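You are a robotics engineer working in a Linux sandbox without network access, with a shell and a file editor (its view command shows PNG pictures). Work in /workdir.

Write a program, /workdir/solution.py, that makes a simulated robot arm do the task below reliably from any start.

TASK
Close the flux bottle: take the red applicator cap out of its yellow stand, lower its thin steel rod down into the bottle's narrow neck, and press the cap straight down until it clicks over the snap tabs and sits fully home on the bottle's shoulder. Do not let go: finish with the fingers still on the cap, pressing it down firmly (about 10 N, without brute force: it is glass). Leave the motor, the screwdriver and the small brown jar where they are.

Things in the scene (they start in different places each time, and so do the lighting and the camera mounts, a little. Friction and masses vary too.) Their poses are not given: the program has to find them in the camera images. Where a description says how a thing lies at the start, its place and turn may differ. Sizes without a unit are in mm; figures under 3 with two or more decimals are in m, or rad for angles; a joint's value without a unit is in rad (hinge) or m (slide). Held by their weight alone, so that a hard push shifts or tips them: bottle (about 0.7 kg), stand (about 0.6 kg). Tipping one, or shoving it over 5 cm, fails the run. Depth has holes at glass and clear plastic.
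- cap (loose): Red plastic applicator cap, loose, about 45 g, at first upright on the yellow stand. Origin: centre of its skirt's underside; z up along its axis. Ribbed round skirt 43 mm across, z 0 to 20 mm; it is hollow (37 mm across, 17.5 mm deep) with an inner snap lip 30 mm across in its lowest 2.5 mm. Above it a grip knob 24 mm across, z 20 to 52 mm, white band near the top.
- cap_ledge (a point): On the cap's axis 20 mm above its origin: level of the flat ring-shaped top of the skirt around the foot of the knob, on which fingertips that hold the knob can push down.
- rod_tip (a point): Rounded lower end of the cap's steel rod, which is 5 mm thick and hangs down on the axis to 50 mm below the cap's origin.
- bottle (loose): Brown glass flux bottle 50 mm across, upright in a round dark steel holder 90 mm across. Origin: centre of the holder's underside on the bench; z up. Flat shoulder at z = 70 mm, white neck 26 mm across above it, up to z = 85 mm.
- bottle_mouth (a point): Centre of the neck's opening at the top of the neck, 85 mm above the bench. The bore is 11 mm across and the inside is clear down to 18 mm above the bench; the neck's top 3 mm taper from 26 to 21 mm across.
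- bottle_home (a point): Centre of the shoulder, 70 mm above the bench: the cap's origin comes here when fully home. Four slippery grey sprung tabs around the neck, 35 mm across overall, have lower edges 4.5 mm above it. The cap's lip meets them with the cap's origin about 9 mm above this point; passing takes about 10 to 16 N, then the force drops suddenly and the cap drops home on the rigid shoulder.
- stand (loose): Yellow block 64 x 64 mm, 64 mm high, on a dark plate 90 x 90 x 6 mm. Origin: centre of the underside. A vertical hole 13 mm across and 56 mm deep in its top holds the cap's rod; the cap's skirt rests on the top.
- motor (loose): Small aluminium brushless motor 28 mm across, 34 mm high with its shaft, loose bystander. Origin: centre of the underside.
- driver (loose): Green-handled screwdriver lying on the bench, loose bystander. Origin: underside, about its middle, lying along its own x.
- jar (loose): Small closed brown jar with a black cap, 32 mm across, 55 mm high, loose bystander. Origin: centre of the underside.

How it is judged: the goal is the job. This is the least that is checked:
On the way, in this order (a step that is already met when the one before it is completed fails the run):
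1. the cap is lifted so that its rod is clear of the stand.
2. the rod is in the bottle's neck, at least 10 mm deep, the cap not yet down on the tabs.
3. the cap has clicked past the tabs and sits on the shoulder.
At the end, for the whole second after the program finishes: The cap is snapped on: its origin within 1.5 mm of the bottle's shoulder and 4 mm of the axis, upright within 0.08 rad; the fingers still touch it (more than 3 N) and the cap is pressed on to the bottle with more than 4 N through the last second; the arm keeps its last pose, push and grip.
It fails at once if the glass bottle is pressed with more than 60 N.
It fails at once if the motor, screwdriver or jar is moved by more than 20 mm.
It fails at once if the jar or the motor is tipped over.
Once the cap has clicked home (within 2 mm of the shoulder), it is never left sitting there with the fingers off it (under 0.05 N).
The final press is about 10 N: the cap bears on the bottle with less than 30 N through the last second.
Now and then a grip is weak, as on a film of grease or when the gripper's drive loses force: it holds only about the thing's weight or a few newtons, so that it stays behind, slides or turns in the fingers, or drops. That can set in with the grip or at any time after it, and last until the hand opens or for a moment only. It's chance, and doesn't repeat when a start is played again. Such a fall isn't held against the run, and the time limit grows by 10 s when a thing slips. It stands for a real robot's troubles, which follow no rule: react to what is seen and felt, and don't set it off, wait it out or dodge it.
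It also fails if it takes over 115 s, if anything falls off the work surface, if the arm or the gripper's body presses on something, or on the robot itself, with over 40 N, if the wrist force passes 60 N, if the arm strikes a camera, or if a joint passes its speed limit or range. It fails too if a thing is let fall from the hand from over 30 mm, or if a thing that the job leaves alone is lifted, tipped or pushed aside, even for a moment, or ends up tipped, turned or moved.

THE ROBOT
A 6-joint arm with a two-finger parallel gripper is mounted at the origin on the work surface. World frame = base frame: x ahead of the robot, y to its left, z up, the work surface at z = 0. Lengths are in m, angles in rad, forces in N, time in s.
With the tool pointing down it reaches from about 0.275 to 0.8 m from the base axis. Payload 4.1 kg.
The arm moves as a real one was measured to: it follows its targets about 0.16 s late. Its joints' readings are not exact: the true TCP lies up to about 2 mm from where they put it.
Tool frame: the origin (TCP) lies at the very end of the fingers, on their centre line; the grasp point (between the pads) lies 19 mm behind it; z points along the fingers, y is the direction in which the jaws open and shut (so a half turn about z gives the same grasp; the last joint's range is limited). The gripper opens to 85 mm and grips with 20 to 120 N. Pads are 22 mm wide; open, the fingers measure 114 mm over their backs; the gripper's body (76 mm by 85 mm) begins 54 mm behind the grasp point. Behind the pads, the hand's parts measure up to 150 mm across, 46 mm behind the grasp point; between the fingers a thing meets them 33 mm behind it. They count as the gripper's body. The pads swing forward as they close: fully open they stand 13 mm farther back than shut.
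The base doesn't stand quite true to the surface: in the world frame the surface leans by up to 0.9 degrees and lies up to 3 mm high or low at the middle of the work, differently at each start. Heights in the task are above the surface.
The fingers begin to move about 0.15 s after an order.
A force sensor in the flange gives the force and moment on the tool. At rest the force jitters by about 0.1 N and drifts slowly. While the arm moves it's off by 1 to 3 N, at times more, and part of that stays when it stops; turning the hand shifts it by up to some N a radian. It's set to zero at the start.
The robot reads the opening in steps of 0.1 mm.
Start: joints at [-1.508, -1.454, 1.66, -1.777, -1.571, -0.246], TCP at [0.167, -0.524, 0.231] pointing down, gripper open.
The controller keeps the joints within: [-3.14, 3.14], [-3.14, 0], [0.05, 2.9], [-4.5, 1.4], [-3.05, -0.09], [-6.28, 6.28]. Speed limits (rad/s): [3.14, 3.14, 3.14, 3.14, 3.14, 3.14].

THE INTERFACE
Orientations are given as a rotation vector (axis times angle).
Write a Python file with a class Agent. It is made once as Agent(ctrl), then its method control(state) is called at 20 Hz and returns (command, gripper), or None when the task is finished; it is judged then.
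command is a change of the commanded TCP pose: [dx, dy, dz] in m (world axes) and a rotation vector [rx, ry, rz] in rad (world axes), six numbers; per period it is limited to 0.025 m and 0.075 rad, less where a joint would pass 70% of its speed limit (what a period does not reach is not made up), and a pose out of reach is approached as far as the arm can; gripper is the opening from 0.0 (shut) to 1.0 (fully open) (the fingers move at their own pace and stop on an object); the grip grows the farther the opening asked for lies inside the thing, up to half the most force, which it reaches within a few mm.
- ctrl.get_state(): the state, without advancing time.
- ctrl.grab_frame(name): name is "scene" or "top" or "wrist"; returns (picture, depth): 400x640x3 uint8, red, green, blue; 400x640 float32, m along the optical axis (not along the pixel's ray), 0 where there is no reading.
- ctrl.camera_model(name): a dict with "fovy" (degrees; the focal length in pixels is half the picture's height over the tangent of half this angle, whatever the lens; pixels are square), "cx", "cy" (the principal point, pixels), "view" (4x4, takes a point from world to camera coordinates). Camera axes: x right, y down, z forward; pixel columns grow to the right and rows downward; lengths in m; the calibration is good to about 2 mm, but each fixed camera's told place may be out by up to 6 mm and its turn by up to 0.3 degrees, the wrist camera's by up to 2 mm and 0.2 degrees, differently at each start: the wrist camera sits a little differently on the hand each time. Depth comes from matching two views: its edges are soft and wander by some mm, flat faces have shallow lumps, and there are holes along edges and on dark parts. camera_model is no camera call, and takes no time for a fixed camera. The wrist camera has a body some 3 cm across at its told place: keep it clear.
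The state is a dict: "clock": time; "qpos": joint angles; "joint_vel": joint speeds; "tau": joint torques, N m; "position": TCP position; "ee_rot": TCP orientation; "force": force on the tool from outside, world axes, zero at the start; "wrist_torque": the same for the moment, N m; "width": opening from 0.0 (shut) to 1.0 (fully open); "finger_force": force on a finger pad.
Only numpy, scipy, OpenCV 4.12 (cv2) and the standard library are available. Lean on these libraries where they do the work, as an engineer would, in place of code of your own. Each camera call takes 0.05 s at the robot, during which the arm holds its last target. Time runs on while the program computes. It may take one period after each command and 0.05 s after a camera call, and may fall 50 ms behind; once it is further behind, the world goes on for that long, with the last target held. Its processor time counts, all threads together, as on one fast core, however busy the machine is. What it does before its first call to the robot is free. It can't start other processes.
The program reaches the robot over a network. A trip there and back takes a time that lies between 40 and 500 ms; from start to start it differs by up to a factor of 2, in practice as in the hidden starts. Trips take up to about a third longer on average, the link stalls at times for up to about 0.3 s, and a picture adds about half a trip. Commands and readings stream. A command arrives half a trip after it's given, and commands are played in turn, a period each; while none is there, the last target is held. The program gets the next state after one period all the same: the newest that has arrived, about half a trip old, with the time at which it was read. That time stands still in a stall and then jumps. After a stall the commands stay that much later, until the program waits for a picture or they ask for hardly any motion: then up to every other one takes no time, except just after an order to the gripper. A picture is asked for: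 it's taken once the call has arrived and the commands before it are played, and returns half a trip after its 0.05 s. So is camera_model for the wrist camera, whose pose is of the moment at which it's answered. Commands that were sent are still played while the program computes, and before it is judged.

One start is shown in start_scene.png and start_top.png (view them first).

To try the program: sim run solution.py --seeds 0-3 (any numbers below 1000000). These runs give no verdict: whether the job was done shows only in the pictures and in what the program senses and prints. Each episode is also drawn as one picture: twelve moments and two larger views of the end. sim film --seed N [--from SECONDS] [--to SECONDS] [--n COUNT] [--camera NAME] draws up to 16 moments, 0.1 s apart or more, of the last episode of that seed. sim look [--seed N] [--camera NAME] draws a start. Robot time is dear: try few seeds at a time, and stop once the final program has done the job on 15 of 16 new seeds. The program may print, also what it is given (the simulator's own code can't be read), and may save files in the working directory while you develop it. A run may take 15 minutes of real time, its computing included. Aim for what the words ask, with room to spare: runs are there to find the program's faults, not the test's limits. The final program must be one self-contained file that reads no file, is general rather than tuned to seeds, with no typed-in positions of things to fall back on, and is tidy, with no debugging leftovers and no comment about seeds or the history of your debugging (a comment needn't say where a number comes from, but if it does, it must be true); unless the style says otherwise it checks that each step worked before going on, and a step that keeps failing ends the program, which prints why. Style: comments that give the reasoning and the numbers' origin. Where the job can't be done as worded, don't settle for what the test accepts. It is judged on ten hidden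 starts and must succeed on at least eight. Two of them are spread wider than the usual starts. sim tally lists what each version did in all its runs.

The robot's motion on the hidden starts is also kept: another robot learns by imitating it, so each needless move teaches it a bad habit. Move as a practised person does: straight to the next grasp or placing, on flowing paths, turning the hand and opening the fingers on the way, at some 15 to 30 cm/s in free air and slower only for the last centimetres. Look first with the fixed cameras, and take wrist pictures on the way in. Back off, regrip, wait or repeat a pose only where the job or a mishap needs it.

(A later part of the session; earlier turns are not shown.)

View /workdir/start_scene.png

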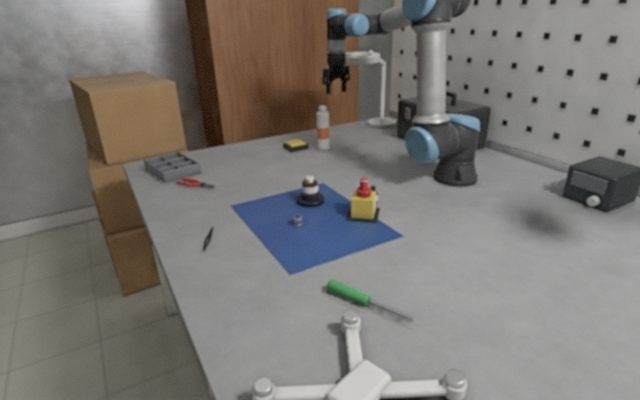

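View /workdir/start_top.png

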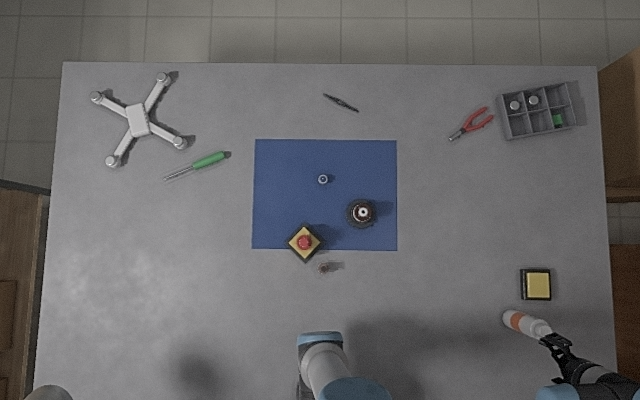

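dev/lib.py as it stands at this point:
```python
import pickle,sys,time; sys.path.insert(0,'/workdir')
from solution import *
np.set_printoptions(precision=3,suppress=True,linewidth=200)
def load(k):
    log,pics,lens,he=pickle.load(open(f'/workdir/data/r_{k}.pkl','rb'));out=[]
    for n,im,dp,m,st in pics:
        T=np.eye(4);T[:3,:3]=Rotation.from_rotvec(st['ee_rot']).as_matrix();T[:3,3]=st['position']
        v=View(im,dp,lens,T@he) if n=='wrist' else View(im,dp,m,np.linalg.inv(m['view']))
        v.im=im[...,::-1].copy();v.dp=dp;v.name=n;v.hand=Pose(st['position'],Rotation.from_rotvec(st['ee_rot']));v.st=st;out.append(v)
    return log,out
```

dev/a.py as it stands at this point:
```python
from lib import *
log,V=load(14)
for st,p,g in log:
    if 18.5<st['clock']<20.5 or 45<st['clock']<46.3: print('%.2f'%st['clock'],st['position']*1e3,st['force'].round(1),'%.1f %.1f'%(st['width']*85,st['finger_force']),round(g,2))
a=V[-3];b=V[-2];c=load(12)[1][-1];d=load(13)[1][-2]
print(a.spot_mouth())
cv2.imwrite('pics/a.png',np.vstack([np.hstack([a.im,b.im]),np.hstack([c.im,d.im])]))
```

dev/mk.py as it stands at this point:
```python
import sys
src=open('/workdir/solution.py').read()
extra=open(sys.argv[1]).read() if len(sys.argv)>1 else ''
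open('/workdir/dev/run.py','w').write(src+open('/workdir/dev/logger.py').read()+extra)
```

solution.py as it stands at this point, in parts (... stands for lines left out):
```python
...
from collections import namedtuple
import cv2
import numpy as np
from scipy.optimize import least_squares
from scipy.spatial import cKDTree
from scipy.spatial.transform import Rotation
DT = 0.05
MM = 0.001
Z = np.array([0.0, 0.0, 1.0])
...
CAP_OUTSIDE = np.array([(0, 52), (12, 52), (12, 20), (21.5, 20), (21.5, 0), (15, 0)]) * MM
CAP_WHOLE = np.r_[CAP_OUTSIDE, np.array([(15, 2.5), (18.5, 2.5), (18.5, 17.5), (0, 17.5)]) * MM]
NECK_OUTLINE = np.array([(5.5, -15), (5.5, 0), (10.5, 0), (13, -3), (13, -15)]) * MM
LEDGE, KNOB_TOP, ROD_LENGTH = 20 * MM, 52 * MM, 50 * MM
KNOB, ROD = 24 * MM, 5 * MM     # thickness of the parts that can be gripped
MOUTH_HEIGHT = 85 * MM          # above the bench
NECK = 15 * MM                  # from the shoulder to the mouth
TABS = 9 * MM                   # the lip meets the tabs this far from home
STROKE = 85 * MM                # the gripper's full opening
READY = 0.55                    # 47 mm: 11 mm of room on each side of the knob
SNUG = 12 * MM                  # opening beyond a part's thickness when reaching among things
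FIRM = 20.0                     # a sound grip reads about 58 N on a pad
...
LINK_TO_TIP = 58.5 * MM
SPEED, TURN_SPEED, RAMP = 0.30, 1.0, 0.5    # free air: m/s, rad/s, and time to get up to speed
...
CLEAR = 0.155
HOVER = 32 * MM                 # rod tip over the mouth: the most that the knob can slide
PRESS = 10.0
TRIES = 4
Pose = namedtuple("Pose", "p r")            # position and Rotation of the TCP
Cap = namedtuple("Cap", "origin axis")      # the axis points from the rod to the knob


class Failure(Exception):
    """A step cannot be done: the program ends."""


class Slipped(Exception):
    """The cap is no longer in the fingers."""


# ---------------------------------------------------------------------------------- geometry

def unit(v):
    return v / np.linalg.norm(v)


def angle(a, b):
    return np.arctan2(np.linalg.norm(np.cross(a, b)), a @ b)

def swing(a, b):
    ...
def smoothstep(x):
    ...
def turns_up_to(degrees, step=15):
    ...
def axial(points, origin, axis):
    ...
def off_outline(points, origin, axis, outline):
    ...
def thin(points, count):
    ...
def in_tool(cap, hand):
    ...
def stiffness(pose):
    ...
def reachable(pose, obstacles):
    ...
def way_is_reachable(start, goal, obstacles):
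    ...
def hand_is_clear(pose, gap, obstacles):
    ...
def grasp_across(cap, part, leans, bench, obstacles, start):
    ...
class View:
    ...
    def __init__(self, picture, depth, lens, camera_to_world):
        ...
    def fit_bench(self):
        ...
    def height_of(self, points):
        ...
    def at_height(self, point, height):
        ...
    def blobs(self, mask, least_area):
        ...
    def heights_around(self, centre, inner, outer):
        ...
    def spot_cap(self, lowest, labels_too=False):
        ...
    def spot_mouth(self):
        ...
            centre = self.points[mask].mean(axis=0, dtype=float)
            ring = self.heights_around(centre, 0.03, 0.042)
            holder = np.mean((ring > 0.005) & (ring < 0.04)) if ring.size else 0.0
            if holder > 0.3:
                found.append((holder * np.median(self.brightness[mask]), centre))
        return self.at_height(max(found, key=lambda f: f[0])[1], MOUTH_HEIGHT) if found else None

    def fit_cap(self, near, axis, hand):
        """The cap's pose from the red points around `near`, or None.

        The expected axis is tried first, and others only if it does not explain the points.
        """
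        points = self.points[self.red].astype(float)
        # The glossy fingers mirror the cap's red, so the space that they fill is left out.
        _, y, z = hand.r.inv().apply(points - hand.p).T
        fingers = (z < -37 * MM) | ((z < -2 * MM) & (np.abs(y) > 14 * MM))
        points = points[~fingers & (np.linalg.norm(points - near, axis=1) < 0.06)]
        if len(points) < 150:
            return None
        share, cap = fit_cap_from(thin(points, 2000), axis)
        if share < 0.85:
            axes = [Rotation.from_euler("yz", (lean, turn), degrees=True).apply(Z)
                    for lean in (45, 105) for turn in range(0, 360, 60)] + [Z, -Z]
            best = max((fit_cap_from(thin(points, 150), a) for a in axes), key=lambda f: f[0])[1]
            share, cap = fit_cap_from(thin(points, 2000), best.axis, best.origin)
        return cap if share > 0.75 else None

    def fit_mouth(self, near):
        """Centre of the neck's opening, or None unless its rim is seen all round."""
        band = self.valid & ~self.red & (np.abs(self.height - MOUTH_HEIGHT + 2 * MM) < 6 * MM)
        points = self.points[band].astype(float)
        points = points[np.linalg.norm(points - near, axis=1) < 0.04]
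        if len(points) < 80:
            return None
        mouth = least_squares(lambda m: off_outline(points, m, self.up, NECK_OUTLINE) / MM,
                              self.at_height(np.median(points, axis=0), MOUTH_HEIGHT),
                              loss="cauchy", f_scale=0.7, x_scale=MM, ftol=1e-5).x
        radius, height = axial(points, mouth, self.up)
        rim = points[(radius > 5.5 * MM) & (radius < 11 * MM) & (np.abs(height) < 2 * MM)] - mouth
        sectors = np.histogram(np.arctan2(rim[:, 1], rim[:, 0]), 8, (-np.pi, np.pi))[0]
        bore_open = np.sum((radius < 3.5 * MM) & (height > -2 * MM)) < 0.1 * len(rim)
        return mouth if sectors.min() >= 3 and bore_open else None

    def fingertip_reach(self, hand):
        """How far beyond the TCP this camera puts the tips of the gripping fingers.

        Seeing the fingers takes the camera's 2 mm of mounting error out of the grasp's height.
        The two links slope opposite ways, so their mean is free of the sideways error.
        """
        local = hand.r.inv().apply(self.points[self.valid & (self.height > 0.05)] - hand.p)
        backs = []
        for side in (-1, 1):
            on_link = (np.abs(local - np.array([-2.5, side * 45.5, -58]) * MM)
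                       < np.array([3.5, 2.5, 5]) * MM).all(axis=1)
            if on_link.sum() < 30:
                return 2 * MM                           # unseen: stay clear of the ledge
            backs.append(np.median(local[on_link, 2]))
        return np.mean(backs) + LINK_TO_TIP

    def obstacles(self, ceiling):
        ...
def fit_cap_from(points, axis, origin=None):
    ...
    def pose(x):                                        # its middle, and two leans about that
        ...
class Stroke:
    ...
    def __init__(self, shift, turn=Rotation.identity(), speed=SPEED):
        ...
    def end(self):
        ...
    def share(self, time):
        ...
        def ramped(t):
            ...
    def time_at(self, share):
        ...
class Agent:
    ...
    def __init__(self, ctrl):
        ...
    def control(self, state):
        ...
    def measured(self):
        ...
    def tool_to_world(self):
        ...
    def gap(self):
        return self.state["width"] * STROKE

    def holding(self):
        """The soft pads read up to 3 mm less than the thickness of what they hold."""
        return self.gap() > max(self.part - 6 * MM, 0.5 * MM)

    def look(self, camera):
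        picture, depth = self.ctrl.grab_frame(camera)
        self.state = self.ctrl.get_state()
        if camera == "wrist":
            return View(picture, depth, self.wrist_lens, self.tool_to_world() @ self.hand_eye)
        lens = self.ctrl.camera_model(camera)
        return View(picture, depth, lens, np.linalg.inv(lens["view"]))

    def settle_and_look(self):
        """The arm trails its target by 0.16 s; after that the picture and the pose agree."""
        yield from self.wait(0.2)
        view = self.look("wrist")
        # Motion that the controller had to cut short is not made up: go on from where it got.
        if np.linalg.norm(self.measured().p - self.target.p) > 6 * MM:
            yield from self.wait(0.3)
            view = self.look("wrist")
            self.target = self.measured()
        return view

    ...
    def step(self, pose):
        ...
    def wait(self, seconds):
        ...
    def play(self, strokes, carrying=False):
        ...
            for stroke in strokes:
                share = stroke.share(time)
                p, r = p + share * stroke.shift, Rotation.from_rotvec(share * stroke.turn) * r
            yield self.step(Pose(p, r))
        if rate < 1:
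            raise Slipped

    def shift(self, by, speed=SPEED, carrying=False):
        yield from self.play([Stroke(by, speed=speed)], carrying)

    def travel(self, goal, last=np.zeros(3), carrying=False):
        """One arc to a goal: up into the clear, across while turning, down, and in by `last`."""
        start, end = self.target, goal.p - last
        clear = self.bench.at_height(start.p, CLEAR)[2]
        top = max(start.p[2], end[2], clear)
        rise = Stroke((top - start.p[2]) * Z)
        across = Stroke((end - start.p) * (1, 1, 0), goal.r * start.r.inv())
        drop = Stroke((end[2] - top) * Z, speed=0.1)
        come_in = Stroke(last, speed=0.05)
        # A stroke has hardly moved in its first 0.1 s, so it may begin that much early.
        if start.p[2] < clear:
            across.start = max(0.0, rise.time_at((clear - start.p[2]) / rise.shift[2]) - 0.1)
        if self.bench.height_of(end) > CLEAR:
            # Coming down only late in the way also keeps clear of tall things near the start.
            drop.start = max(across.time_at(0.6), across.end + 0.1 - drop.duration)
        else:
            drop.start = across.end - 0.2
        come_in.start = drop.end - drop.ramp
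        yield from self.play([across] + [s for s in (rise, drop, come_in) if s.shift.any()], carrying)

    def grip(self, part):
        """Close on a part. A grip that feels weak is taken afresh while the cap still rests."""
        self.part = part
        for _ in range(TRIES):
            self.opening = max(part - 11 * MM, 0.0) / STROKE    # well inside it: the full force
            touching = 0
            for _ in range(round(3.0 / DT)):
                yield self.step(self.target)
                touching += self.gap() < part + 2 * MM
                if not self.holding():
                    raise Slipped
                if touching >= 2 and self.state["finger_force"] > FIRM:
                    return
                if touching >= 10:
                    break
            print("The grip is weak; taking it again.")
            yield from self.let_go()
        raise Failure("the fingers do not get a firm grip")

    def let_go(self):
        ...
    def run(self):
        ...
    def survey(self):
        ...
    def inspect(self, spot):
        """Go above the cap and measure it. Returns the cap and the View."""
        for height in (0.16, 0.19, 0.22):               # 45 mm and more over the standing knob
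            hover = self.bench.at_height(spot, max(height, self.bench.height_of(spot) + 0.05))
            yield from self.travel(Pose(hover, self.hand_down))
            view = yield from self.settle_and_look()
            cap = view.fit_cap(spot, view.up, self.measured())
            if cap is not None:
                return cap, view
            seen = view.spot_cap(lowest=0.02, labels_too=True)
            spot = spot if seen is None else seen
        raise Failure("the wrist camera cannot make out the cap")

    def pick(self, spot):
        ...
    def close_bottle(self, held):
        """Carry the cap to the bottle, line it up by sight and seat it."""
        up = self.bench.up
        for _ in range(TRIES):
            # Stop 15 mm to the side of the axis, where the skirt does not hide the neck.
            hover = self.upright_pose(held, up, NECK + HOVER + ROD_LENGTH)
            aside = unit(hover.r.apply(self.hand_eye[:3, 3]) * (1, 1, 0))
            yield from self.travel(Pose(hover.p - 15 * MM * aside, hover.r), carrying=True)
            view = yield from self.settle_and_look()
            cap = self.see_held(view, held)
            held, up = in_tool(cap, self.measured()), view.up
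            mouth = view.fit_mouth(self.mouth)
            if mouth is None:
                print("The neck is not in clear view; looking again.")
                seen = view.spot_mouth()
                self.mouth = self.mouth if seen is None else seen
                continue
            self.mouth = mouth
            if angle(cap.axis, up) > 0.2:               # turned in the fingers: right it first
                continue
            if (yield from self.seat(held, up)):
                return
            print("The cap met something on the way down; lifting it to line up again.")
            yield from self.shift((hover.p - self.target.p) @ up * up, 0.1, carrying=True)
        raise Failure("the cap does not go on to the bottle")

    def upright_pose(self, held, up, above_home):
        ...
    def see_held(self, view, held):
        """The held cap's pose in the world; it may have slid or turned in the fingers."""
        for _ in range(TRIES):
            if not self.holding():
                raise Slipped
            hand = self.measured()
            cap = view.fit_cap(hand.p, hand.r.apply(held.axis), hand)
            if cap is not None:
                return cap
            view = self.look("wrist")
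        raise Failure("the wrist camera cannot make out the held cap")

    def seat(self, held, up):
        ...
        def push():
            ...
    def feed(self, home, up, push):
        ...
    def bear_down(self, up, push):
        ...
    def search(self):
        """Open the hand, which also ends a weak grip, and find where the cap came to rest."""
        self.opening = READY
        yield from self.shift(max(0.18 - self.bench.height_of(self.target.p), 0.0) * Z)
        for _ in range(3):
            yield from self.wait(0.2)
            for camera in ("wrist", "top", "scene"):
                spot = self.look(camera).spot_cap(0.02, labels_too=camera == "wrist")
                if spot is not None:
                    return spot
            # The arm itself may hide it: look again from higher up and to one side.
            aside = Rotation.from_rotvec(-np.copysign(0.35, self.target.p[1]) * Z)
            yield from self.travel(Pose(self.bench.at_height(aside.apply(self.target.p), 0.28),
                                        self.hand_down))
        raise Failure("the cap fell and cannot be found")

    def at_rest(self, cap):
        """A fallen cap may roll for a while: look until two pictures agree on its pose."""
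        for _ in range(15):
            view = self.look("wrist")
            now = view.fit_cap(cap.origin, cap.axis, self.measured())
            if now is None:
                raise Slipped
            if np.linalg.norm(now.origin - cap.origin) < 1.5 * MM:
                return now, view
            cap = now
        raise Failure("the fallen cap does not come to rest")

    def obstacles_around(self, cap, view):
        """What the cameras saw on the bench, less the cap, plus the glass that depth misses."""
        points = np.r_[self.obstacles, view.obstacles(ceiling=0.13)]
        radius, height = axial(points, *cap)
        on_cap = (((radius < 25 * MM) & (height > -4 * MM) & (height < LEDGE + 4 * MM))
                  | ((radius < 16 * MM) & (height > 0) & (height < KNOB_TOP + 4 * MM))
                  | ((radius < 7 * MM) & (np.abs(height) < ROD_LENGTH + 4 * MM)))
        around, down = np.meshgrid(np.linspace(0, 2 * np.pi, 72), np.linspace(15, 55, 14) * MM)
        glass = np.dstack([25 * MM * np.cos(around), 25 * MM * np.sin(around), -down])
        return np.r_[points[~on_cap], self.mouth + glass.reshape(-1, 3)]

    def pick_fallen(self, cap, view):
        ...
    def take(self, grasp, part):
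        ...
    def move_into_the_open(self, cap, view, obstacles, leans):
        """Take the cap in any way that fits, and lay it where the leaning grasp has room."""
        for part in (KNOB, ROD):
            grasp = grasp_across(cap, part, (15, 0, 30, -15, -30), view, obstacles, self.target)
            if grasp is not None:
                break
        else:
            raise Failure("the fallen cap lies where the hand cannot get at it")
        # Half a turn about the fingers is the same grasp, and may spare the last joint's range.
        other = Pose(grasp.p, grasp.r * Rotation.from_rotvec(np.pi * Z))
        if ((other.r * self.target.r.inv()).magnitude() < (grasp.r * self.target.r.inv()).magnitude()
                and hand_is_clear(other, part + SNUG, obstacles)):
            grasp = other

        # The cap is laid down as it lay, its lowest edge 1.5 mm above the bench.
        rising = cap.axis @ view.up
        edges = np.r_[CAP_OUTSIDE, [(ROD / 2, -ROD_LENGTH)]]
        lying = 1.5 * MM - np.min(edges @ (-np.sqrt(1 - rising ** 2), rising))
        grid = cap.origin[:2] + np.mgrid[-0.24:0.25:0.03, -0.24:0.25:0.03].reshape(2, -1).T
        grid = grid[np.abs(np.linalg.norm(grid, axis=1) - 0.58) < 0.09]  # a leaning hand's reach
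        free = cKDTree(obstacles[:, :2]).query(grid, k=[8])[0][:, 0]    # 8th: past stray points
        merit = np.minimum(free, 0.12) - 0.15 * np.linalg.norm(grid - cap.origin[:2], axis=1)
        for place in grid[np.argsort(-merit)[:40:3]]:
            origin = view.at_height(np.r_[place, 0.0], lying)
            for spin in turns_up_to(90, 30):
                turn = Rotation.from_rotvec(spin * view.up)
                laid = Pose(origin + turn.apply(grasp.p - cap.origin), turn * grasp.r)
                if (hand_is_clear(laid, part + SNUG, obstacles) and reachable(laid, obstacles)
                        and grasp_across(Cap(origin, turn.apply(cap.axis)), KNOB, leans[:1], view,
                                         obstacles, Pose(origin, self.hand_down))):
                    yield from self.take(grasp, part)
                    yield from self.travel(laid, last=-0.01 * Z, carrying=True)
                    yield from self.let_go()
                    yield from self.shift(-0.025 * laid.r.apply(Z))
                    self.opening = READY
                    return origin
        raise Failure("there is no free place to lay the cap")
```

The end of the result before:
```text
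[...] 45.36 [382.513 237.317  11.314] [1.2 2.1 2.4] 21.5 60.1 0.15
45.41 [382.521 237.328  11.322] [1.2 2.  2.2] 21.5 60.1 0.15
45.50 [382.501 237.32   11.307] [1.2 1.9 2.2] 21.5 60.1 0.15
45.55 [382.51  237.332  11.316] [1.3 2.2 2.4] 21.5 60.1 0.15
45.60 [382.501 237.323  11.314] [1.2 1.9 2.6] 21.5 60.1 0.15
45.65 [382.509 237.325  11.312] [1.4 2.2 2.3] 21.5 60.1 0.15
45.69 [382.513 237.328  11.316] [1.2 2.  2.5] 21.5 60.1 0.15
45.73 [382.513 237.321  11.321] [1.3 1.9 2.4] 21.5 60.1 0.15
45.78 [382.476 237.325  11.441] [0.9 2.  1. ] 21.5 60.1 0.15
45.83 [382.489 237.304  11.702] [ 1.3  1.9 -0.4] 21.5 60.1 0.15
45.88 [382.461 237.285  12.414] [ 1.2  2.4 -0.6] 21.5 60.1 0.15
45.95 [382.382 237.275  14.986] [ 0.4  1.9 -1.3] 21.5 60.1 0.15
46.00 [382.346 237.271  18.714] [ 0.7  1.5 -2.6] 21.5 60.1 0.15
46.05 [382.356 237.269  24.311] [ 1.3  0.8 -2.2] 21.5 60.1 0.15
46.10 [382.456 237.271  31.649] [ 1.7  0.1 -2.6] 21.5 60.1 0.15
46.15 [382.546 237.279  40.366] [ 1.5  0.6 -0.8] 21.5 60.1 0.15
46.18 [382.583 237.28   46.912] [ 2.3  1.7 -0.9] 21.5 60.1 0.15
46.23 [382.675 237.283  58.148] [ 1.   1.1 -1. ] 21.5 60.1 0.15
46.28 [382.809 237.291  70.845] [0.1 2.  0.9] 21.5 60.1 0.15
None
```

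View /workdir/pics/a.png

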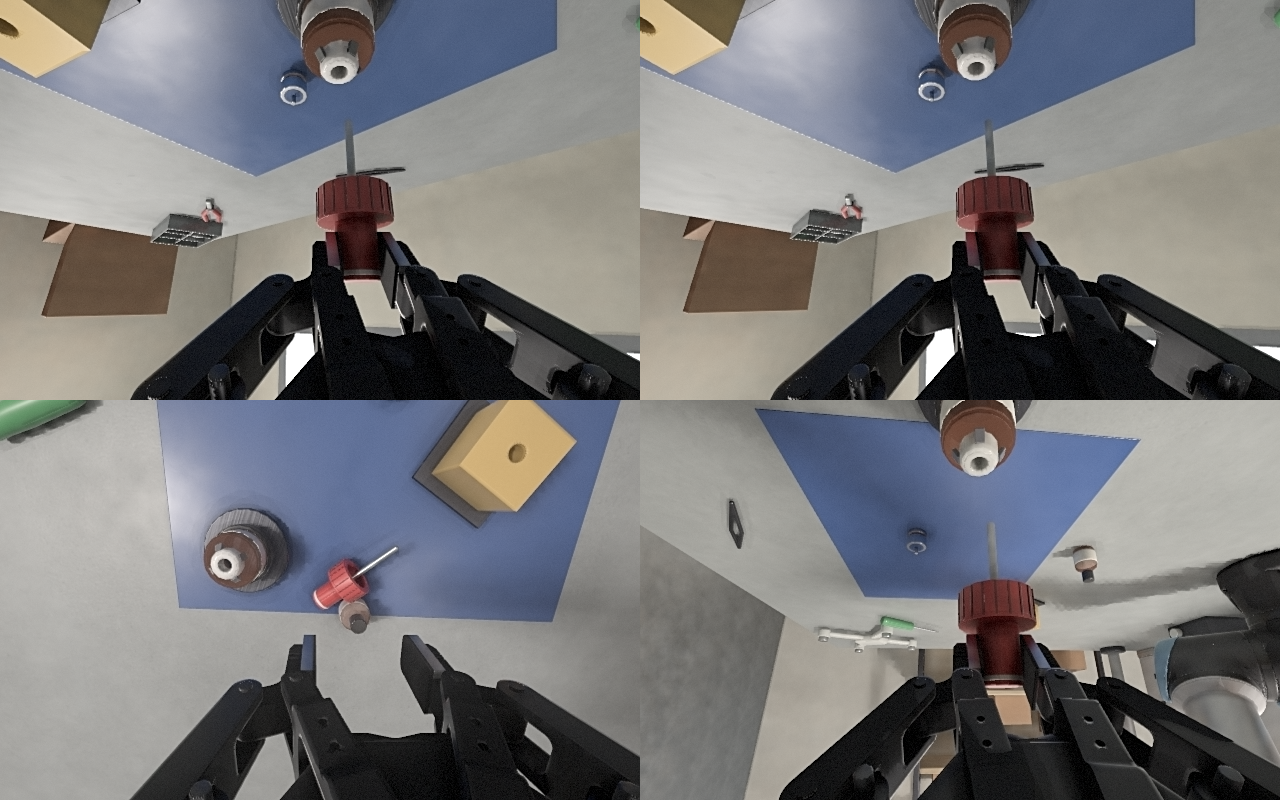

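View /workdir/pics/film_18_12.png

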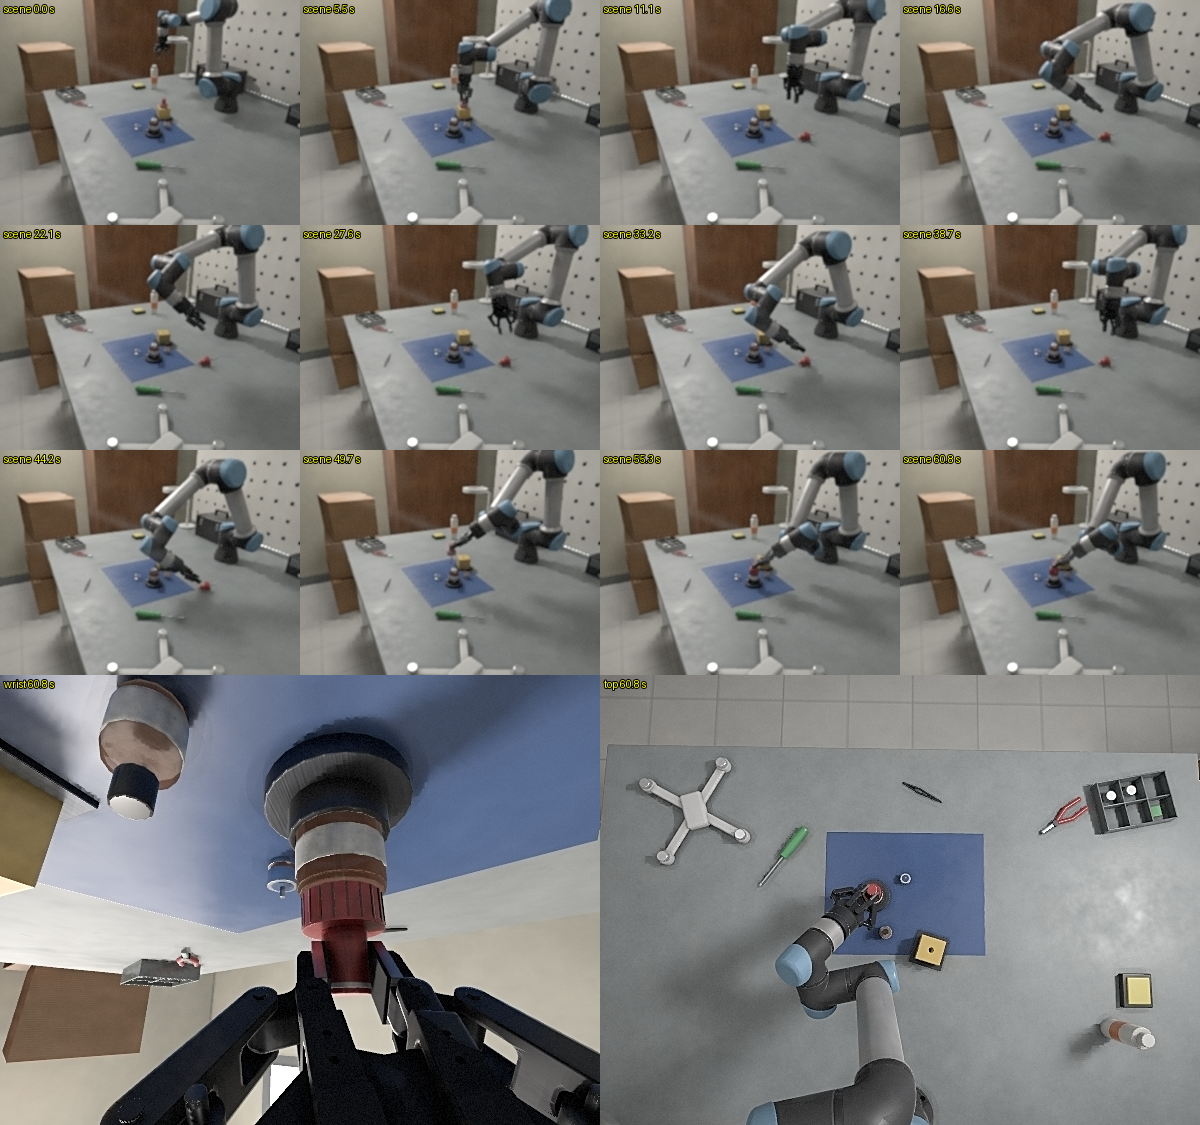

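```bash
cd /workdir; cat > dev/a.py <<'E'
from lib import *
import solution as S
log,V=load(12);a=Agent(None);a.bench=V[0];a.obstacles=V[0].obstacles(.22);a.mouth=V[0].spot_mouth()
v=V[-1];cap=v.fit_cap(v.spot_cap(.02,True),v.up,v.hand);ob=a.obstacles_around(cap,v)
h0,r0=S.hand_is_clear,S.reachable
def h(p,g,o):
    local=p.r.inv().apply(o-p.p)/MM;half=g/2/MM
    k=(abs(local[:,0])<15)&(abs(local[:,1])<half+17)&(local[:,2]<2)&(local[:,2]>-38)
    x=h0(p,g,o);print('hand',x,p.r.apply(Z),k.sum(),np.percentile(local[k],[5,50,95],axis=0).round().tolist() if k.any() else '');return x
S.hand_is_clear=h
grasp_across(cap,ROD,(15,0),v,ob,v.hand)
log,V=load(14)
for v in V[-3:-1]:
    near=V[0].spot_mouth()
    band=v.valid&~v.red&(np.abs(v.height-MOUTH_HEIGHT+2*MM)<6*MM);p=v.points[band].astype(float);p=p[np.linalg.norm(p-near,axis=1)<.04]
    m=least_squares(lambda m: off_outline(p,m,v.up,NECK_OUTLINE)/MM,v.at_height(np.median(p,axis=0),MOUTH_HEIGHT),loss="cauchy",f_scale=.7,x_scale=MM,ftol=1e-5).x
    r,z=axial(p,m,v.up);rim=p[(r>5.5*MM)&(r<11*MM)&(abs(z)<2*MM)]-m
    print(m*1e3,len(p),np.histogram(np.arctan2(rim[:,1],rim[:,0]),8,(-np.pi,np.pi))[0],np.sum((r<3.5*MM)&(z>-2*MM)),v.height_of(m))
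E
python3 dev/a.py
```

```text
hand False [ 0.17  -0.192 -0.967] 8 [[-7.0, -1.0, -0.0], [4.0, 4.0, 0.0], [9.0, 5.0, 1.0]]
hand False [ 0.353 -0.009 -0.936] 11 [[-7.0, 1.0, -1.0], [2.0, 6.0, 0.0], [9.0, 7.0, 2.0]]
hand False [-0.027 -0.36  -0.932] 9 [[-7.0, -3.0, -0.0], [-1.0, -2.0, 1.0], [9.0, 2.0, 2.0]]
hand False [ 0.511  0.176 -0.841] 16 [[-11.0, 3.0, -3.0], [3.0, 5.0, -0.0], [9.0, 9.0, 2.0]]
hand False [-0.223 -0.502 -0.835] 13 [[-11.0, -5.0, -1.0], [-1.0, -5.0, 1.0], [9.0, 0.0, 2.0]]
hand False [-0.006 -0.002 -1.   ] 9 [[-3.0, -1.0, -2.0], [6.0, -0.0, -1.0], [10.0, 5.0, 2.0]]
hand False [ 0.169  0.173 -0.97 ] 12 [[-7.0, 1.0, -3.0], [5.0, 6.0, 0.0], [9.0, 7.0, 2.0]]
hand False [-0.194 -0.163 -0.967] 8 [[-3.0, -3.0, -2.0], [7.0, -3.0, -0.0], [10.0, 2.0, 1.0]]
hand False [ 0.32  0.35 -0.88] 16 [[-7.0, 3.0, -4.0], [5.0, 7.0, -1.0], [11.0, 11.0, 1.0]]
hand False [-0.382 -0.299 -0.875] 10 [[-4.0, -6.0, -3.0], [6.0, -4.0, 0.0], [10.0, -0.0, 1.0]]
[562.926  87.105  85.98 ] 1161 [14 62 34  1 52 62 15  1] 48 0.08451438024519263
[567.637  85.007  85.924] 1136 [68 57 45 33 49 65 72 78] 0 0.0840960360549424
```

```bash
cd /workdir; python3 - <<'E'
s=open('solution.py').read()
def rep(a,b):
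    global s
    assert s.count(a)==1,a
    s=s.replace(a,b)
rep('''                  | ((radius < 7 * MM) & (np.abs''','''                  | ((radius < 13 * MM) & (np.abs''')
rep('''        on_cap = (''','''        # Soft depth smears the thin rod some 10 mm towards the bench.
        on_cap = (''')
a=s.index('        mouth = least_squares(');b=s.index('    def fingertip_reach')
s=s[:a]+'''        # The topmost points are the rim. The fit converges from within about 3 mm.
        heights = self.height_of(points)
        guess = points[heights > np.percentile(heights, 90) - 2 * MM].mean(axis=0)
        for nudge in np.array([(0, 0, 0), (4, 0, 0), (-4, 0, 0), (0, 4, 0), (0, -4, 0)]) * MM:
            mouth = least_squares(lambda m: off_outline(points, m, self.up, NECK_OUTLINE) / MM,
                                  guess + nudge, loss="cauchy", f_scale=0.7, x_scale=MM, ftol=1e-5).x
            radius, height = axial(points, mouth, self.up)
            rim = points[(radius > 5.5 * MM) & (radius < 11 * MM) & (np.abs(height) < 2 * MM)] - mouth
            sectors = np.histogram(np.arctan2(rim[:, 1], rim[:, 0]), 8, (-np.pi, np.pi))[0]
            in_bore = np.sum((radius < 3.5 * MM) & (height > -2 * MM))
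            if sectors.min() >= max(3, sectors.mean() / 4) and in_bore < 0.05 * len(rim):
                return mouth
        return None

'''+s[b:]
rep('''    def fit_cap(self, near, axis, hand):
        """The cap's pose from the red points around `near`, or None.

        The expected axis is tried first, and others only if it does not explain the points.
''','''    def fit_cap(self, near, hand, expected=None):
        """The cap's pose from the red points around `near`, or None.

        The expected pose (by default any upright one) is tried first, and other axes only if it
        does not explain the points.
''')
rep('''        share, cap = fit_cap_from(thin(points, 2000), axis)
''','''        origin, axis = expected or (None, self.up)
        share, cap = fit_cap_from(thin(points, 2000), axis, origin)
''')
rep("+ [Z, -Z]","+ [axis, -Z]")
rep("view.fit_cap(spot, view.up, self.measured())","view.fit_cap(spot, self.measured())")
rep("cap = view.fit_cap(hand.p, hand.r.apply(held.axis), hand)","cap = view.fit_cap(hand.p, hand,\n                               Cap(hand.p + hand.r.apply(held.origin), hand.r.apply(held.axis)))")
rep("view.fit_cap(cap.origin, cap.axis, self.measured())","view.fit_cap(cap.origin, self.measured(), cap)")
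rep('''class Slipped(Exception):
    """The cap is no longer in the fingers."""
''','''class Slipped(Exception):
    """The cap is no longer in the fingers."""


class Weakened(Exception):
    """The grip lost its force while the cap was still over its resting place."""
''')
a=s.index('    def play(');b=s.index('    def shift(')
s=s[:a]+'''    def play(self, strokes, carrying=False, lifting_until=0.0):
        """Run strokes, but brake if a carried cap is gone or the grip weakens while lifting it."""
        start, time, rate, mishap = self.target, 0.0, 1.0, None
        while time < max(s.end for s in strokes) and rate > 0:
            if carrying and not self.holding():
                mishap = Slipped
            elif carrying and time < lifting_until and not self.firm():
                mishap = Weakened
            if mishap:
                rate = max(0.0, rate - DT / 0.25)
            time += rate * DT
            p, r = start
            for stroke in strokes:
                share = stroke.share(time)
                p, r = p + share * stroke.shift, Rotation.from_rotvec(share * stroke.turn) * r
            yield self.step(Pose(p, r))
        if mishap:
            raise mishap

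'''+s[b:]
rep('''    def look(self, camera):''','''    def firm(self):
        return self.state["finger_force"] > FIRM

    def look(self, camera):''')
rep('''touching >= 2 and self.state["finger_force"] > FIRM''','''touching >= 2 and self.firm()''')
rep("Stroke((top - start.p[2]) * Z)\n","Stroke((top - start.p[2]) * Z, speed=0.16)\n")
rep('''        yield from self.play([across] + [s for s in (rise, drop, come_in) if s.shift.any()], carrying)
''','''        strokes = [across] + [s for s in (rise, drop, come_in) if s.shift.any()]
        yield from self.play(strokes, carrying, lifting_until=across.start - 0.1)

    def carry(self, goal, last=np.zeros(3)):
        """Travel with the cap. If the grip fades on lifting, set it back and grip afresh.

        Later in the way there is nowhere to set it down, and the bottle's neck is the best
        place to make for: there the fingertips push on the ledge however weak the grip.
        """
        rest = self.target
        for _ in range(TRIES):
            try:
                return (yield from self.travel(goal, last, carrying=True))
            except Weakened:
                yield from self.wait(0.6)               # until the readings tell of this pose
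            if not self.holding():
                raise Slipped
            if not self.firm():
                print("The grip faded; setting the cap back to take it again.")
                yield from self.shift(rest.p - self.target.p, 0.06, carrying=True)
                yield from self.let_go()
                yield from self.grip(self.part)
        raise Failure("the grip keeps fading")
''')
rep("self.travel(Pose(hover.p - 15 * MM * aside, hover.r), carrying=True)","self.carry(Pose(hover.p - 15 * MM * aside, hover.r))")
rep("self.travel(laid, last=-0.01 * Z, carrying=True)","self.carry(laid, last=-0.01 * Z)")
rep("max(0.18 - self.bench","max(0.17 - self.bench")
open('solution.py','w').write(s)
E
cat > dev/a.py <<'E'
from lib import *
log,V=load(12);a=Agent(None);a.bench=V[0];a.obstacles=V[0].obstacles(.22);a.mouth=V[0].spot_mouth()
v=V[-1];a.target=v.hand;a.hand_down=v.hand.r;cap=v.fit_cap(v.spot_cap(.02,True),v.hand);ob=a.obstacles_around(cap,v)
print(next(a.move_into_the_open(cap,v,ob,(55,))))
for k,i in [(14,-3),(14,-2),(13,-2)]+[(k,2) for k in range(9)]:
    V=load(k)[1];print(V[i].fit_mouth(V[0].spot_mouth())*1e3)
E
python3 dev/a.py
```

```text
(array([ 0., -0.,  0., -0., -0., -0.]), 0.2)
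[568.969  83.914  85.833]
[567.639  85.01   85.926]
[ 570.489 -257.119   82.628]
[ 532.923 -134.6     80.792]
[ 680.004 -171.184   84.048]
[510.081 284.8    82.267]
[ 513.866 -202.907   86.822]
[453.217 101.912  82.57 ]
[423.927 203.033  86.636]
[543.489 309.239  81.954]
[ 663.55  -202.102   81.498]
[ 401.587 -165.659   85.367]
```

```bash
cd /workdir; cat > dev/a.py <<'E'
from lib import *
for k in range(15):
    log,pics,_,_=pickle.load(open(f'data/r_{k}.pkl','rb'));o=[]
    for n,im,dp,m,st in pics[1:]:
        i=max(j for j,l in enumerate(log) if l[0]['clock']<st['clock']-.2)
        o.append('%.1f/%.3f'%(np.linalg.norm(st['position']-log[i-1][1])*1e3,abs(st['joint_vel']).max()))
    print(k,*o)
E
python3 dev/a.py
```

```text
0 0.0/0.001 0.2/0.004 1.4/0.001
1 0.0/0.002 0.1/0.002 1.1/0.001
2 0.0/0.001 0.1/0.002 1.4/0.001
3 0.1/0.002 0.1/0.002 1.1/0.000
4 0.0/0.002 0.1/0.003 1.2/0.001
5 0.0/0.001 0.1/0.004 1.1/0.002
6 0.0/0.001 0.1/0.002 0.8/0.001
7 0.0/0.001 0.1/0.001 0.9/0.002
8 0.1/0.003 0.1/0.002 0.7/0.001
9 0.0/0.001 0.0/0.001 0.0/0.001 0.0/0.001
10 0.0/0.001 0.1/0.002 0.0/0.001 0.0/0.003
11 0.2/0.006 0.0/0.001 0.0/0.001 0.1/0.003 0.1/0.001 0.0/0.001 0.1/0.001
12 0.0/0.001 0.0/0.001 0.0/0.001 0.0/0.002 0.0/0.001
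13 0.2/0.006 0.0/0.002 0.0/0.001 0.0/0.001 0.1/0.008 0.1/0.001 0.5/0.001
14 0.0/0.001 0.0/0.001 0.0/0.001 0.0/0.002 0.0/0.002 0.0/0.001 0.0/0.001 0.0/0.001 0.0/0.001 0.0/0.001 0.2/0.006 0.0/0.001 0.2/0.015 0.1/0.002 0.4/0.001
```

```bash
cd /workdir; python3 - <<'E'
s=open('solution.py').read()
def rep(a,b):
    global s
    assert s.count(a)==1,a
    s=s.replace(a,b)
a=s.index('        # The topmost points are the rim');b=s.index('    def fingertip_reach')
s=s[:a]+'''        # The topmost points are the rim. Seen at a slant their middle is some mm off, and the
        # fit has false minima that close, so it is started from several places around it.
        heights = self.height_of(points)
        guess = points[heights > np.percentile(heights, 90) - 2 * MM].mean(axis=0)
        fits = [least_squares(lambda m: off_outline(points, m, self.up, NECK_OUTLINE) / MM,
                              guess + nudge, loss="cauchy", f_scale=0.7, x_scale=MM, ftol=1e-5)
                for nudge in np.array([(2, 0, 0), (-2, 0, 0), (0, 2, 0), (0, -2, 0)]) * MM]
        mouth = min(fits, key=lambda fit: fit.cost).x
        radius, height = axial(points, mouth, self.up)
        rim = points[(radius > 5.5 * MM) & (radius < 11 * MM) & (np.abs(height) < 2 * MM)] - mouth
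        sectors = np.histogram(np.arctan2(rim[:, 1], rim[:, 0]), 8, (-np.pi, np.pi))[0]
        in_bore = np.sum((radius < 3.5 * MM) & (height > -2 * MM))
        whole = sectors.min() >= max(3, sectors.mean() / 4) and in_bore < 0.05 * len(rim)
        return mouth if whole else None

'''+s[b:]
rep('''        # Motion that the controller had to cut short is not made up: go on from where it got.
        if np.linalg.norm(self.measured().p - self.target.p) > 6 * MM:
            yield from self.wait(0.3)
            view = self.look("wrist")
            self.target = self.measured()
''','''        if np.abs(self.state["joint_vel"]).max() > 0.01:    # at rest they read under 0.004 rad/s
            view = self.look("wrist")
        # Motion that the controller had to cut short is not made up: go on from where it got.
        if np.linalg.norm(self.measured().p - self.target.p) > 6 * MM:
            self.target = self.measured()
''')
open('solution.py','w').write(s)
E
cat > dev/a.py <<'E'
from lib import *
for k,i in [(14,-3),(14,-2),(13,-2)]+[(k,2) for k in range(9)]:
    V=load(k)[1];n=V[0].spot_mouth();t=time.time();print(V[i].fit_mouth(n)*1e3,time.time()-t)
E
python3 dev/a.py
cat > dev/weak.py <<'E'

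_B=Agent
class Agent(_B):
    """Test only: ease the fingers to a light touch 0.25 s into the first lift, until they reopen."""
    n=None; over=False
    def control(s,st):
        r=super().control(st)
        if r is None: return r
        if s.n is None and s.opening<.2: s.n=0
        if s.n is not None and not s.over:
            s.n+=1
            if s.opening>.3: s.over=True
            elif s.n>6: return r[0],23.85/85
        return r
E
python3 dev/mk.py dev/weak.py; sim run dev/run.py --seeds 14-14;  python3 dev/mk.py dev/drop.py; sed -i 's/22<=s.n<29/28<=s.n<35/' dev/run.py dev/drop.py; sim run dev/run.py --seeds 13-13; sim run dev/run.py --seeds 15-17
```

```text
[568.969  83.914  85.833] 0.0814204216003418
[567.637  85.005  85.924] 0.07594180107116699
[ 570.489 -257.119   82.628] 0.07283258438110352
[ 532.923 -134.6     80.792] 0.046788930892944336
[ 680.004 -171.184   84.048] 0.05479121208190918
[510.081 284.8    82.267] 0.04848742485046387
[ 513.866 -202.907   86.822] 0.050423622131347656
[453.217 101.912  82.57 ] 0.049137115478515625
[423.927 203.033  86.636] 0.0658426284790039
[543.489 309.239  81.954] 0.045932769775390625
[ 663.55  -202.102   81.498] 0.039743661880493164
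[ 401.587 -165.659   85.367] 0.051816463470458984
seed 14: ran (20.55 s, 0.1 s of it while the program computed)
  peaks (forces smoothed over 0.04 s; joint_speed as a share of its limit): {'wrist_N': 11.14, 'joint_speed': 0.19}
  printed:
      cap share 0.97 [ 661.4  -148.11   64.65] [-0.05  0.72] 1.00
      tip reach -0.17
      grip t=6.8 dz 0.68 dF 5.5
    The grip faded; setting the cap back to take it again.
      grip t=9.7 dz 0.68 dF 4.9
      cap share 0.97 [581.23 296.34 167.33] [-0.47  0.18] 1.00
      held t=13.1 [-0.26  0.23 20.34] [-0.12  0.2 ] from home [-14.43  -6.21  96.43] w 22.4 ff 58.8
      mouth (array([ 3.76, -5.38, -3.21]), array([599.3 , 297.32,  82.69]), 'h 84.3', array([-0.49,  0.54]))
      cap share 0.97 [599.68 297.35  67.87] [-0.51  0.39] 1.00
      held t=18.6 [-0.3   0.21 20.32] [-0.08  0.33] from home [0.26 0.18 0.18] w 22.3 ff 63.0
      push 9.8 (defl 0.87) -> 9.7
    The cap is home and held down.
      saved 15
      min finger force after grip 0.0
seed 14 drawn, picture: /workdir/pics/film_19_14.png
1 run
seed 13: ran (43.13 s, 0.97 s of it while the program computed)
  peaks (forces smoothed over 0.04 s; joint_speed as a share of its limit): {'wrist_N': 18.71, 'joint_speed': 0.37}
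  printed:
      cap share 0.97 [577.1  -97.32  63.37] [0.59 0.28] 1.00
      tip reach -0.86
      grip t=5.9 dz 0.44 dF 5.4
    The cap slipped from the fingers; looking for it.
      cap share 0.33 [438.79  21.74   3.55] [ 22.16 -15.82] 0.88
      cap share 0.47 [461.64  -7.55  29.94] [-23.94  51.49] 0.13
      cap share 0.32 [438.61  21.65   3.17] [ 21.25 -15.43] 0.89
      cap share 0.91 [456.07   0.43  27.2 ] [-29.29  46.5 ] -0.28
      cap share 0.92 [456.2    0.44  26.92] [-29.36  46.56] -0.28
    The cap is hemmed in; moving it to a free place.
      take 0.005 [468.47 -19.11  26.3 ] [ 0.13 -0.22 -0.97] t 13.8
      grip t=18.4 dz 0.03 dF 1.2
      cap share 0.38 [570.41  61.68   1.08] [ 13.56 -28.39] 0.84
      cap share 0.94 [576.84  30.87  25.55] [-2.03 54.96] -0.28
      cap share 0.93 [577.13  30.68  25.67] [-2.31 54.94] -0.28
    The cap is hemmed in; moving it to a free place.
      take 0.024 [576.53  61.6   13.83] [ 0.26 -0.24 -0.93] t 28.1
      grip t=32.8 dz 0.18 dF 0.5
      cap share 0.40 [606.58 121.89   0.53] [ 11.9  -28.92] 0.84
      cap share 0.94 [612.06  89.9   25.77] [-1.12 54.91] -0.29
    Stopped: there is no room to grasp the fallen cap's knob
      saved 16
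      min finger force after grip 0.0
seed 13 drawn, picture: /workdir/pics/film_20_13.png
1 run
seed 15: ran (17.76 s, 0.57 s of it while the program computed)
  peaks (forces smoothed over 0.04 s; joint_speed as a share of its limit): {'wrist_N': 7.21, 'joint_speed': 0.22}
  printed:
      cap share 0.98 [602.04  89.82  62.02] [-0.08 -0.43] 1.00
      tip reach -0.71
      grip t=6.9 dz 0.56 dF 6.2
    The cap slipped from the fingers; looking for it.
      cap share 0.58 [ 473.18 -150.49   27.62] [ 1.03 -0.78] 1.00
      cap share 0.49 [ 480.19 -145.22   56.63] [-38.79 -17.94] -0.67
      cap share 0.52 [ 471.97 -150.48   28.35] [ 0.99 -0.08] 1.00
      cap share 0.46 [ 472.66 -152.34   29.01] [ 1.59 -8.98] 0.99
      cap share 0.50 [ 471.69 -150.41   27.98] [ 0.34 -0.7 ] 1.00
      cap share 0.53 [ 480.69 -150.5    56.8 ] [-41.39  -3.45] -0.69
    Stopped: the wrist camera cannot make out the cap
      saved 17
      min finger force after grip 0.0
seed 16: stopped at 8.66 s: the force at the wrist passed 60 N (8.66 s, 0.05 s of it while the program computed)
  peaks (forces smoothed over 0.04 s; joint_speed as a share of its limit): {'wrist_N': 60.34, 'joint_speed': 0.22}
  printed:
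      cap share 0.98 [ 425.03 -144.39   67.92] [0.37 0.63] 1.00
      tip reach -0.66
      grip t=6.2 dz 0.45 dF 6.7
    The grip faded; setting the cap back to take it again.
seed 17: ran (29.41 s, 0.37 s of it while the program computed)
  peaks (forces smoothed over 0.04 s; joint_speed as a share of its limit): {'wrist_N': 11.4, 'joint_speed': 0.44}
  printed:
      cap share 0.97 [452.07 292.79  68.74] [-0.2  -0.49] 1.00
      tip reach -1.34
      grip t=6.8 dz 0.25 dF 0.2
    The cap slipped from the fingers; looking for it.
      cap share 0.46 [460.84 -68.73   0.97] [  9.73 -33.24] 0.80
      cap share 0.94 [ 465.21 -103.76   25.91] [-1.18 55.1 ] -0.27
      cap share 0.94 [ 465.18 -104.     26.26] [-1.48 55.05] -0.28
      take 0.024 [464.43 -75.61  14.27] [ 0.02 -0.81 -0.58] t 12.6
      grip t=17.7 dz 0.11 dF 1.3
      cap share 0.95 [ 489.84 -173.8   161.89] [ 0.59 -0.91] 1.00
      held t=21.7 [27.55 -0.22 15.68] [-44.7   -0.63] from home [-2.45 12.24 96.21] w 21.6 ff 60.3
      mouth (array([  5.99, -10.18,   1.06]), array([ 498.2 , -196.41,   81.73]), 'h 84.1', array([-0.3, -0.7]))
      cap share 0.95 [ 498.14 -196.28   66.61] [-0.08 -0.67] 1.00
      held t=26.5 [27.5  -0.13 15.67] [-44.71  -0.85] from home [-0.14 -0.02 -0.13] w 21.6 ff 60.6
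      push 4.4 (defl 0.18) -> 8.9
    The cap is home and held down.
      saved 18
      min finger force after grip 0.0
seed 15 drawn, picture: /workdir/pics/film_23_15.png
seed 16 drawn, picture: /workdir/pics/film_23_16.png
seed 17 drawn, picture: /workdir/pics/film_23_17.png
3 run
```

```bash
cd /workdir; sim film --seed 16 --from 6 --to 8.66 --n 16 --camera wrist; cat > dev/a.py <<'E'
from lib import *
a=load(17)[1];b=load(16)[1]
cv2.imwrite('pics/a.png',np.vstack([np.hstack([a[-3].im,cv2.resize(a[-3].im[100:300,190:510],None,fx=2,fy=2)]),np.hstack([b[-3].im,b[-1].im])]))
import solution as S
log,V=load(16);a=Agent(None);a.bench=V[0];a.obstacles=V[0].obstacles(.22);a.mouth=V[0].spot_mouth()
v=V[-1];cap=v.fit_cap(v.spot_cap(.02,True),v.hand);ob=a.obstacles_around(cap,v)
h0,r0=S.hand_is_clear,S.reachable
def h(p,g,o):
    x=h0(p,g,o);print('hand',x,p.r.apply(Z));return x
def r(p,o):
    x=r0(p,o);print('reach',x,p.p,p.r.apply(Z));return x
S.hand_is_clear=h;S.reachable=r
grasp_across(cap,KNOB,(55,),v,ob,v.hand)
E
python3 dev/a.py
```

View /workdir/pics/a.png

```text
picture: /workdir/pics/part_0_16.png
hand True [ 0.01  -0.821 -0.571]
hand True [ 0.01  -0.821 -0.571]
reach True [0.611 0.118 0.014] [ 0.01  -0.821 -0.571]
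reach True [0.609 0.096 0.155] [ 0.126 -0.162 -0.979]
reach True [0.609 0.101 0.155] [ 0.198 -0.352 -0.915]
reach True [0.61  0.107 0.155] [ 0.201 -0.541 -0.817]
reach True [0.611 0.113 0.155] [ 0.136 -0.704 -0.697]
reach True [0.611 0.118 0.155] [ 0.01  -0.821 -0.571]
```

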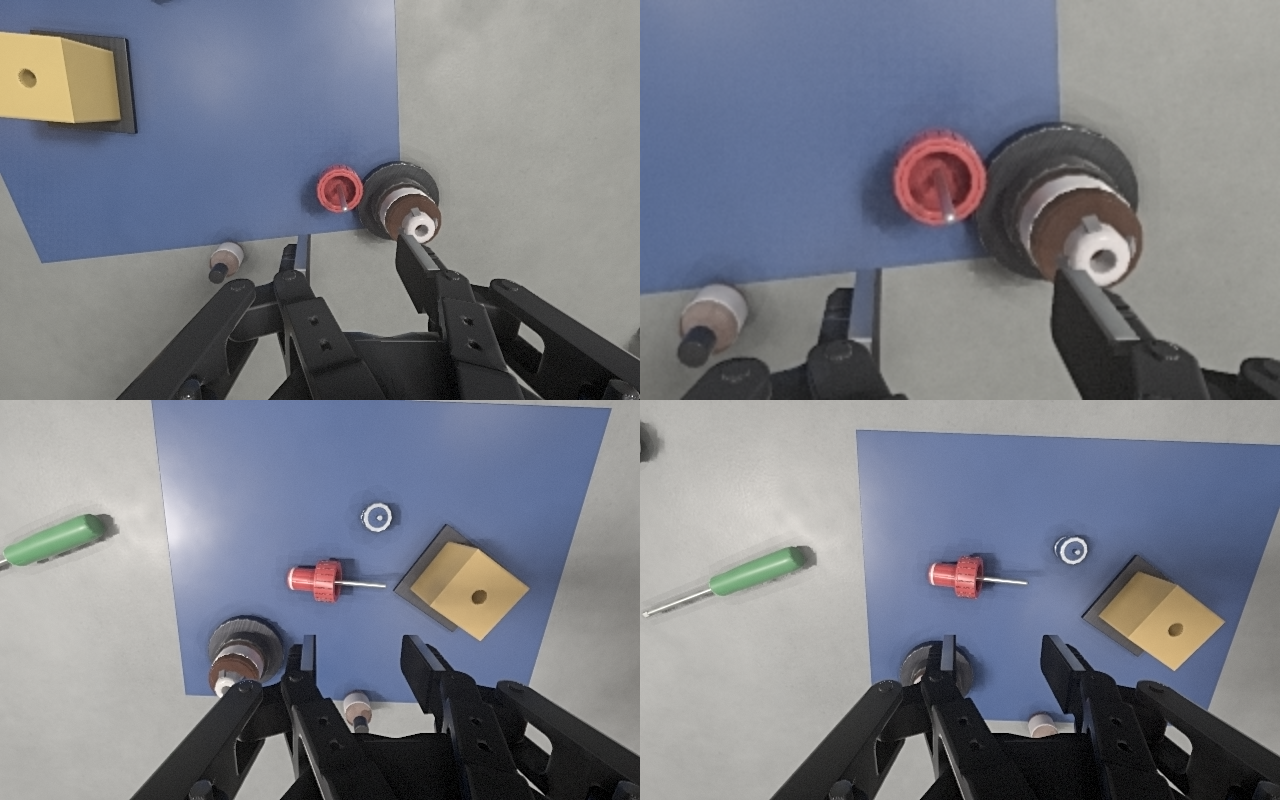

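View /workdir/pics/part_0_16.png

```bash
cd /workdir; cat > dev/a.py <<'E'
from lib import *
import solution as S
log,V=load(16);a=Agent(None);a.bench=V[0];a.obstacles=V[0].obstacles(.22);a.mouth=V[0].spot_mouth()
v=V[-2];cap=v.fit_cap(v.spot_cap(.02,True),v.hand);ob=a.obstacles_around(cap,v);print(cap,a.mouth)
h0,r0=S.hand_is_clear,S.reachable
def h(p,g,o):
    x=h0(p,g,o);l=p.r.inv().apply(o-p.p)*1e3;k=(abs(l[:,0])<46)&(abs(l[:,1])<70)&(l[:,2]<2)&(l[:,2]>-300)&((abs(l[:,0])<23)|(l[:,2]<-70));print('hand',x,p.r.apply(Z),k.sum(),np.percentile(l[k],[5,50,95],axis=0).round().tolist() if k.any() else '');return x
def r(p,o):
    x=r0(p,o);print('reach',x,p.p,p.r.apply(Z));return x
S.hand_is_clear=h;S.reachable=r
grasp_across(cap,KNOB,(55,40),v,ob,v.hand)
E
python3 dev/a.py
```

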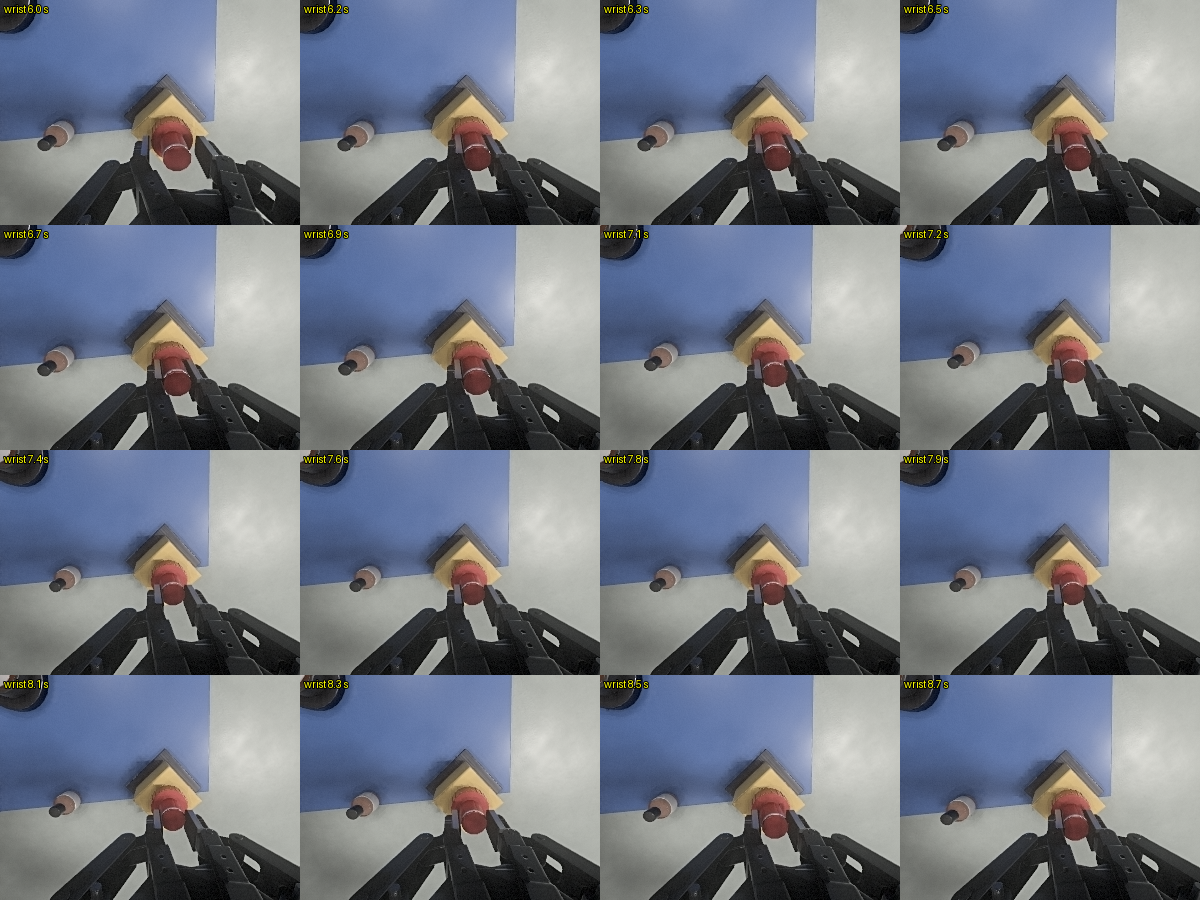

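```text
Cap(origin=array([0.577, 0.031, 0.026]), axis=array([-0.04 ,  0.959, -0.281])) [0.486 0.138 0.094]
hand False [ 0.029 -0.82  -0.572] 773 [[-39.0, 56.0, -106.0], [-18.0, 66.0, -82.0], [3.0, 69.0, -43.0]]
hand False [ 0.021 -0.644 -0.765] 431 [[-44.0, 20.0, -105.0], [-30.0, 66.0, -82.0], [-11.0, 69.0, -14.0]]
```

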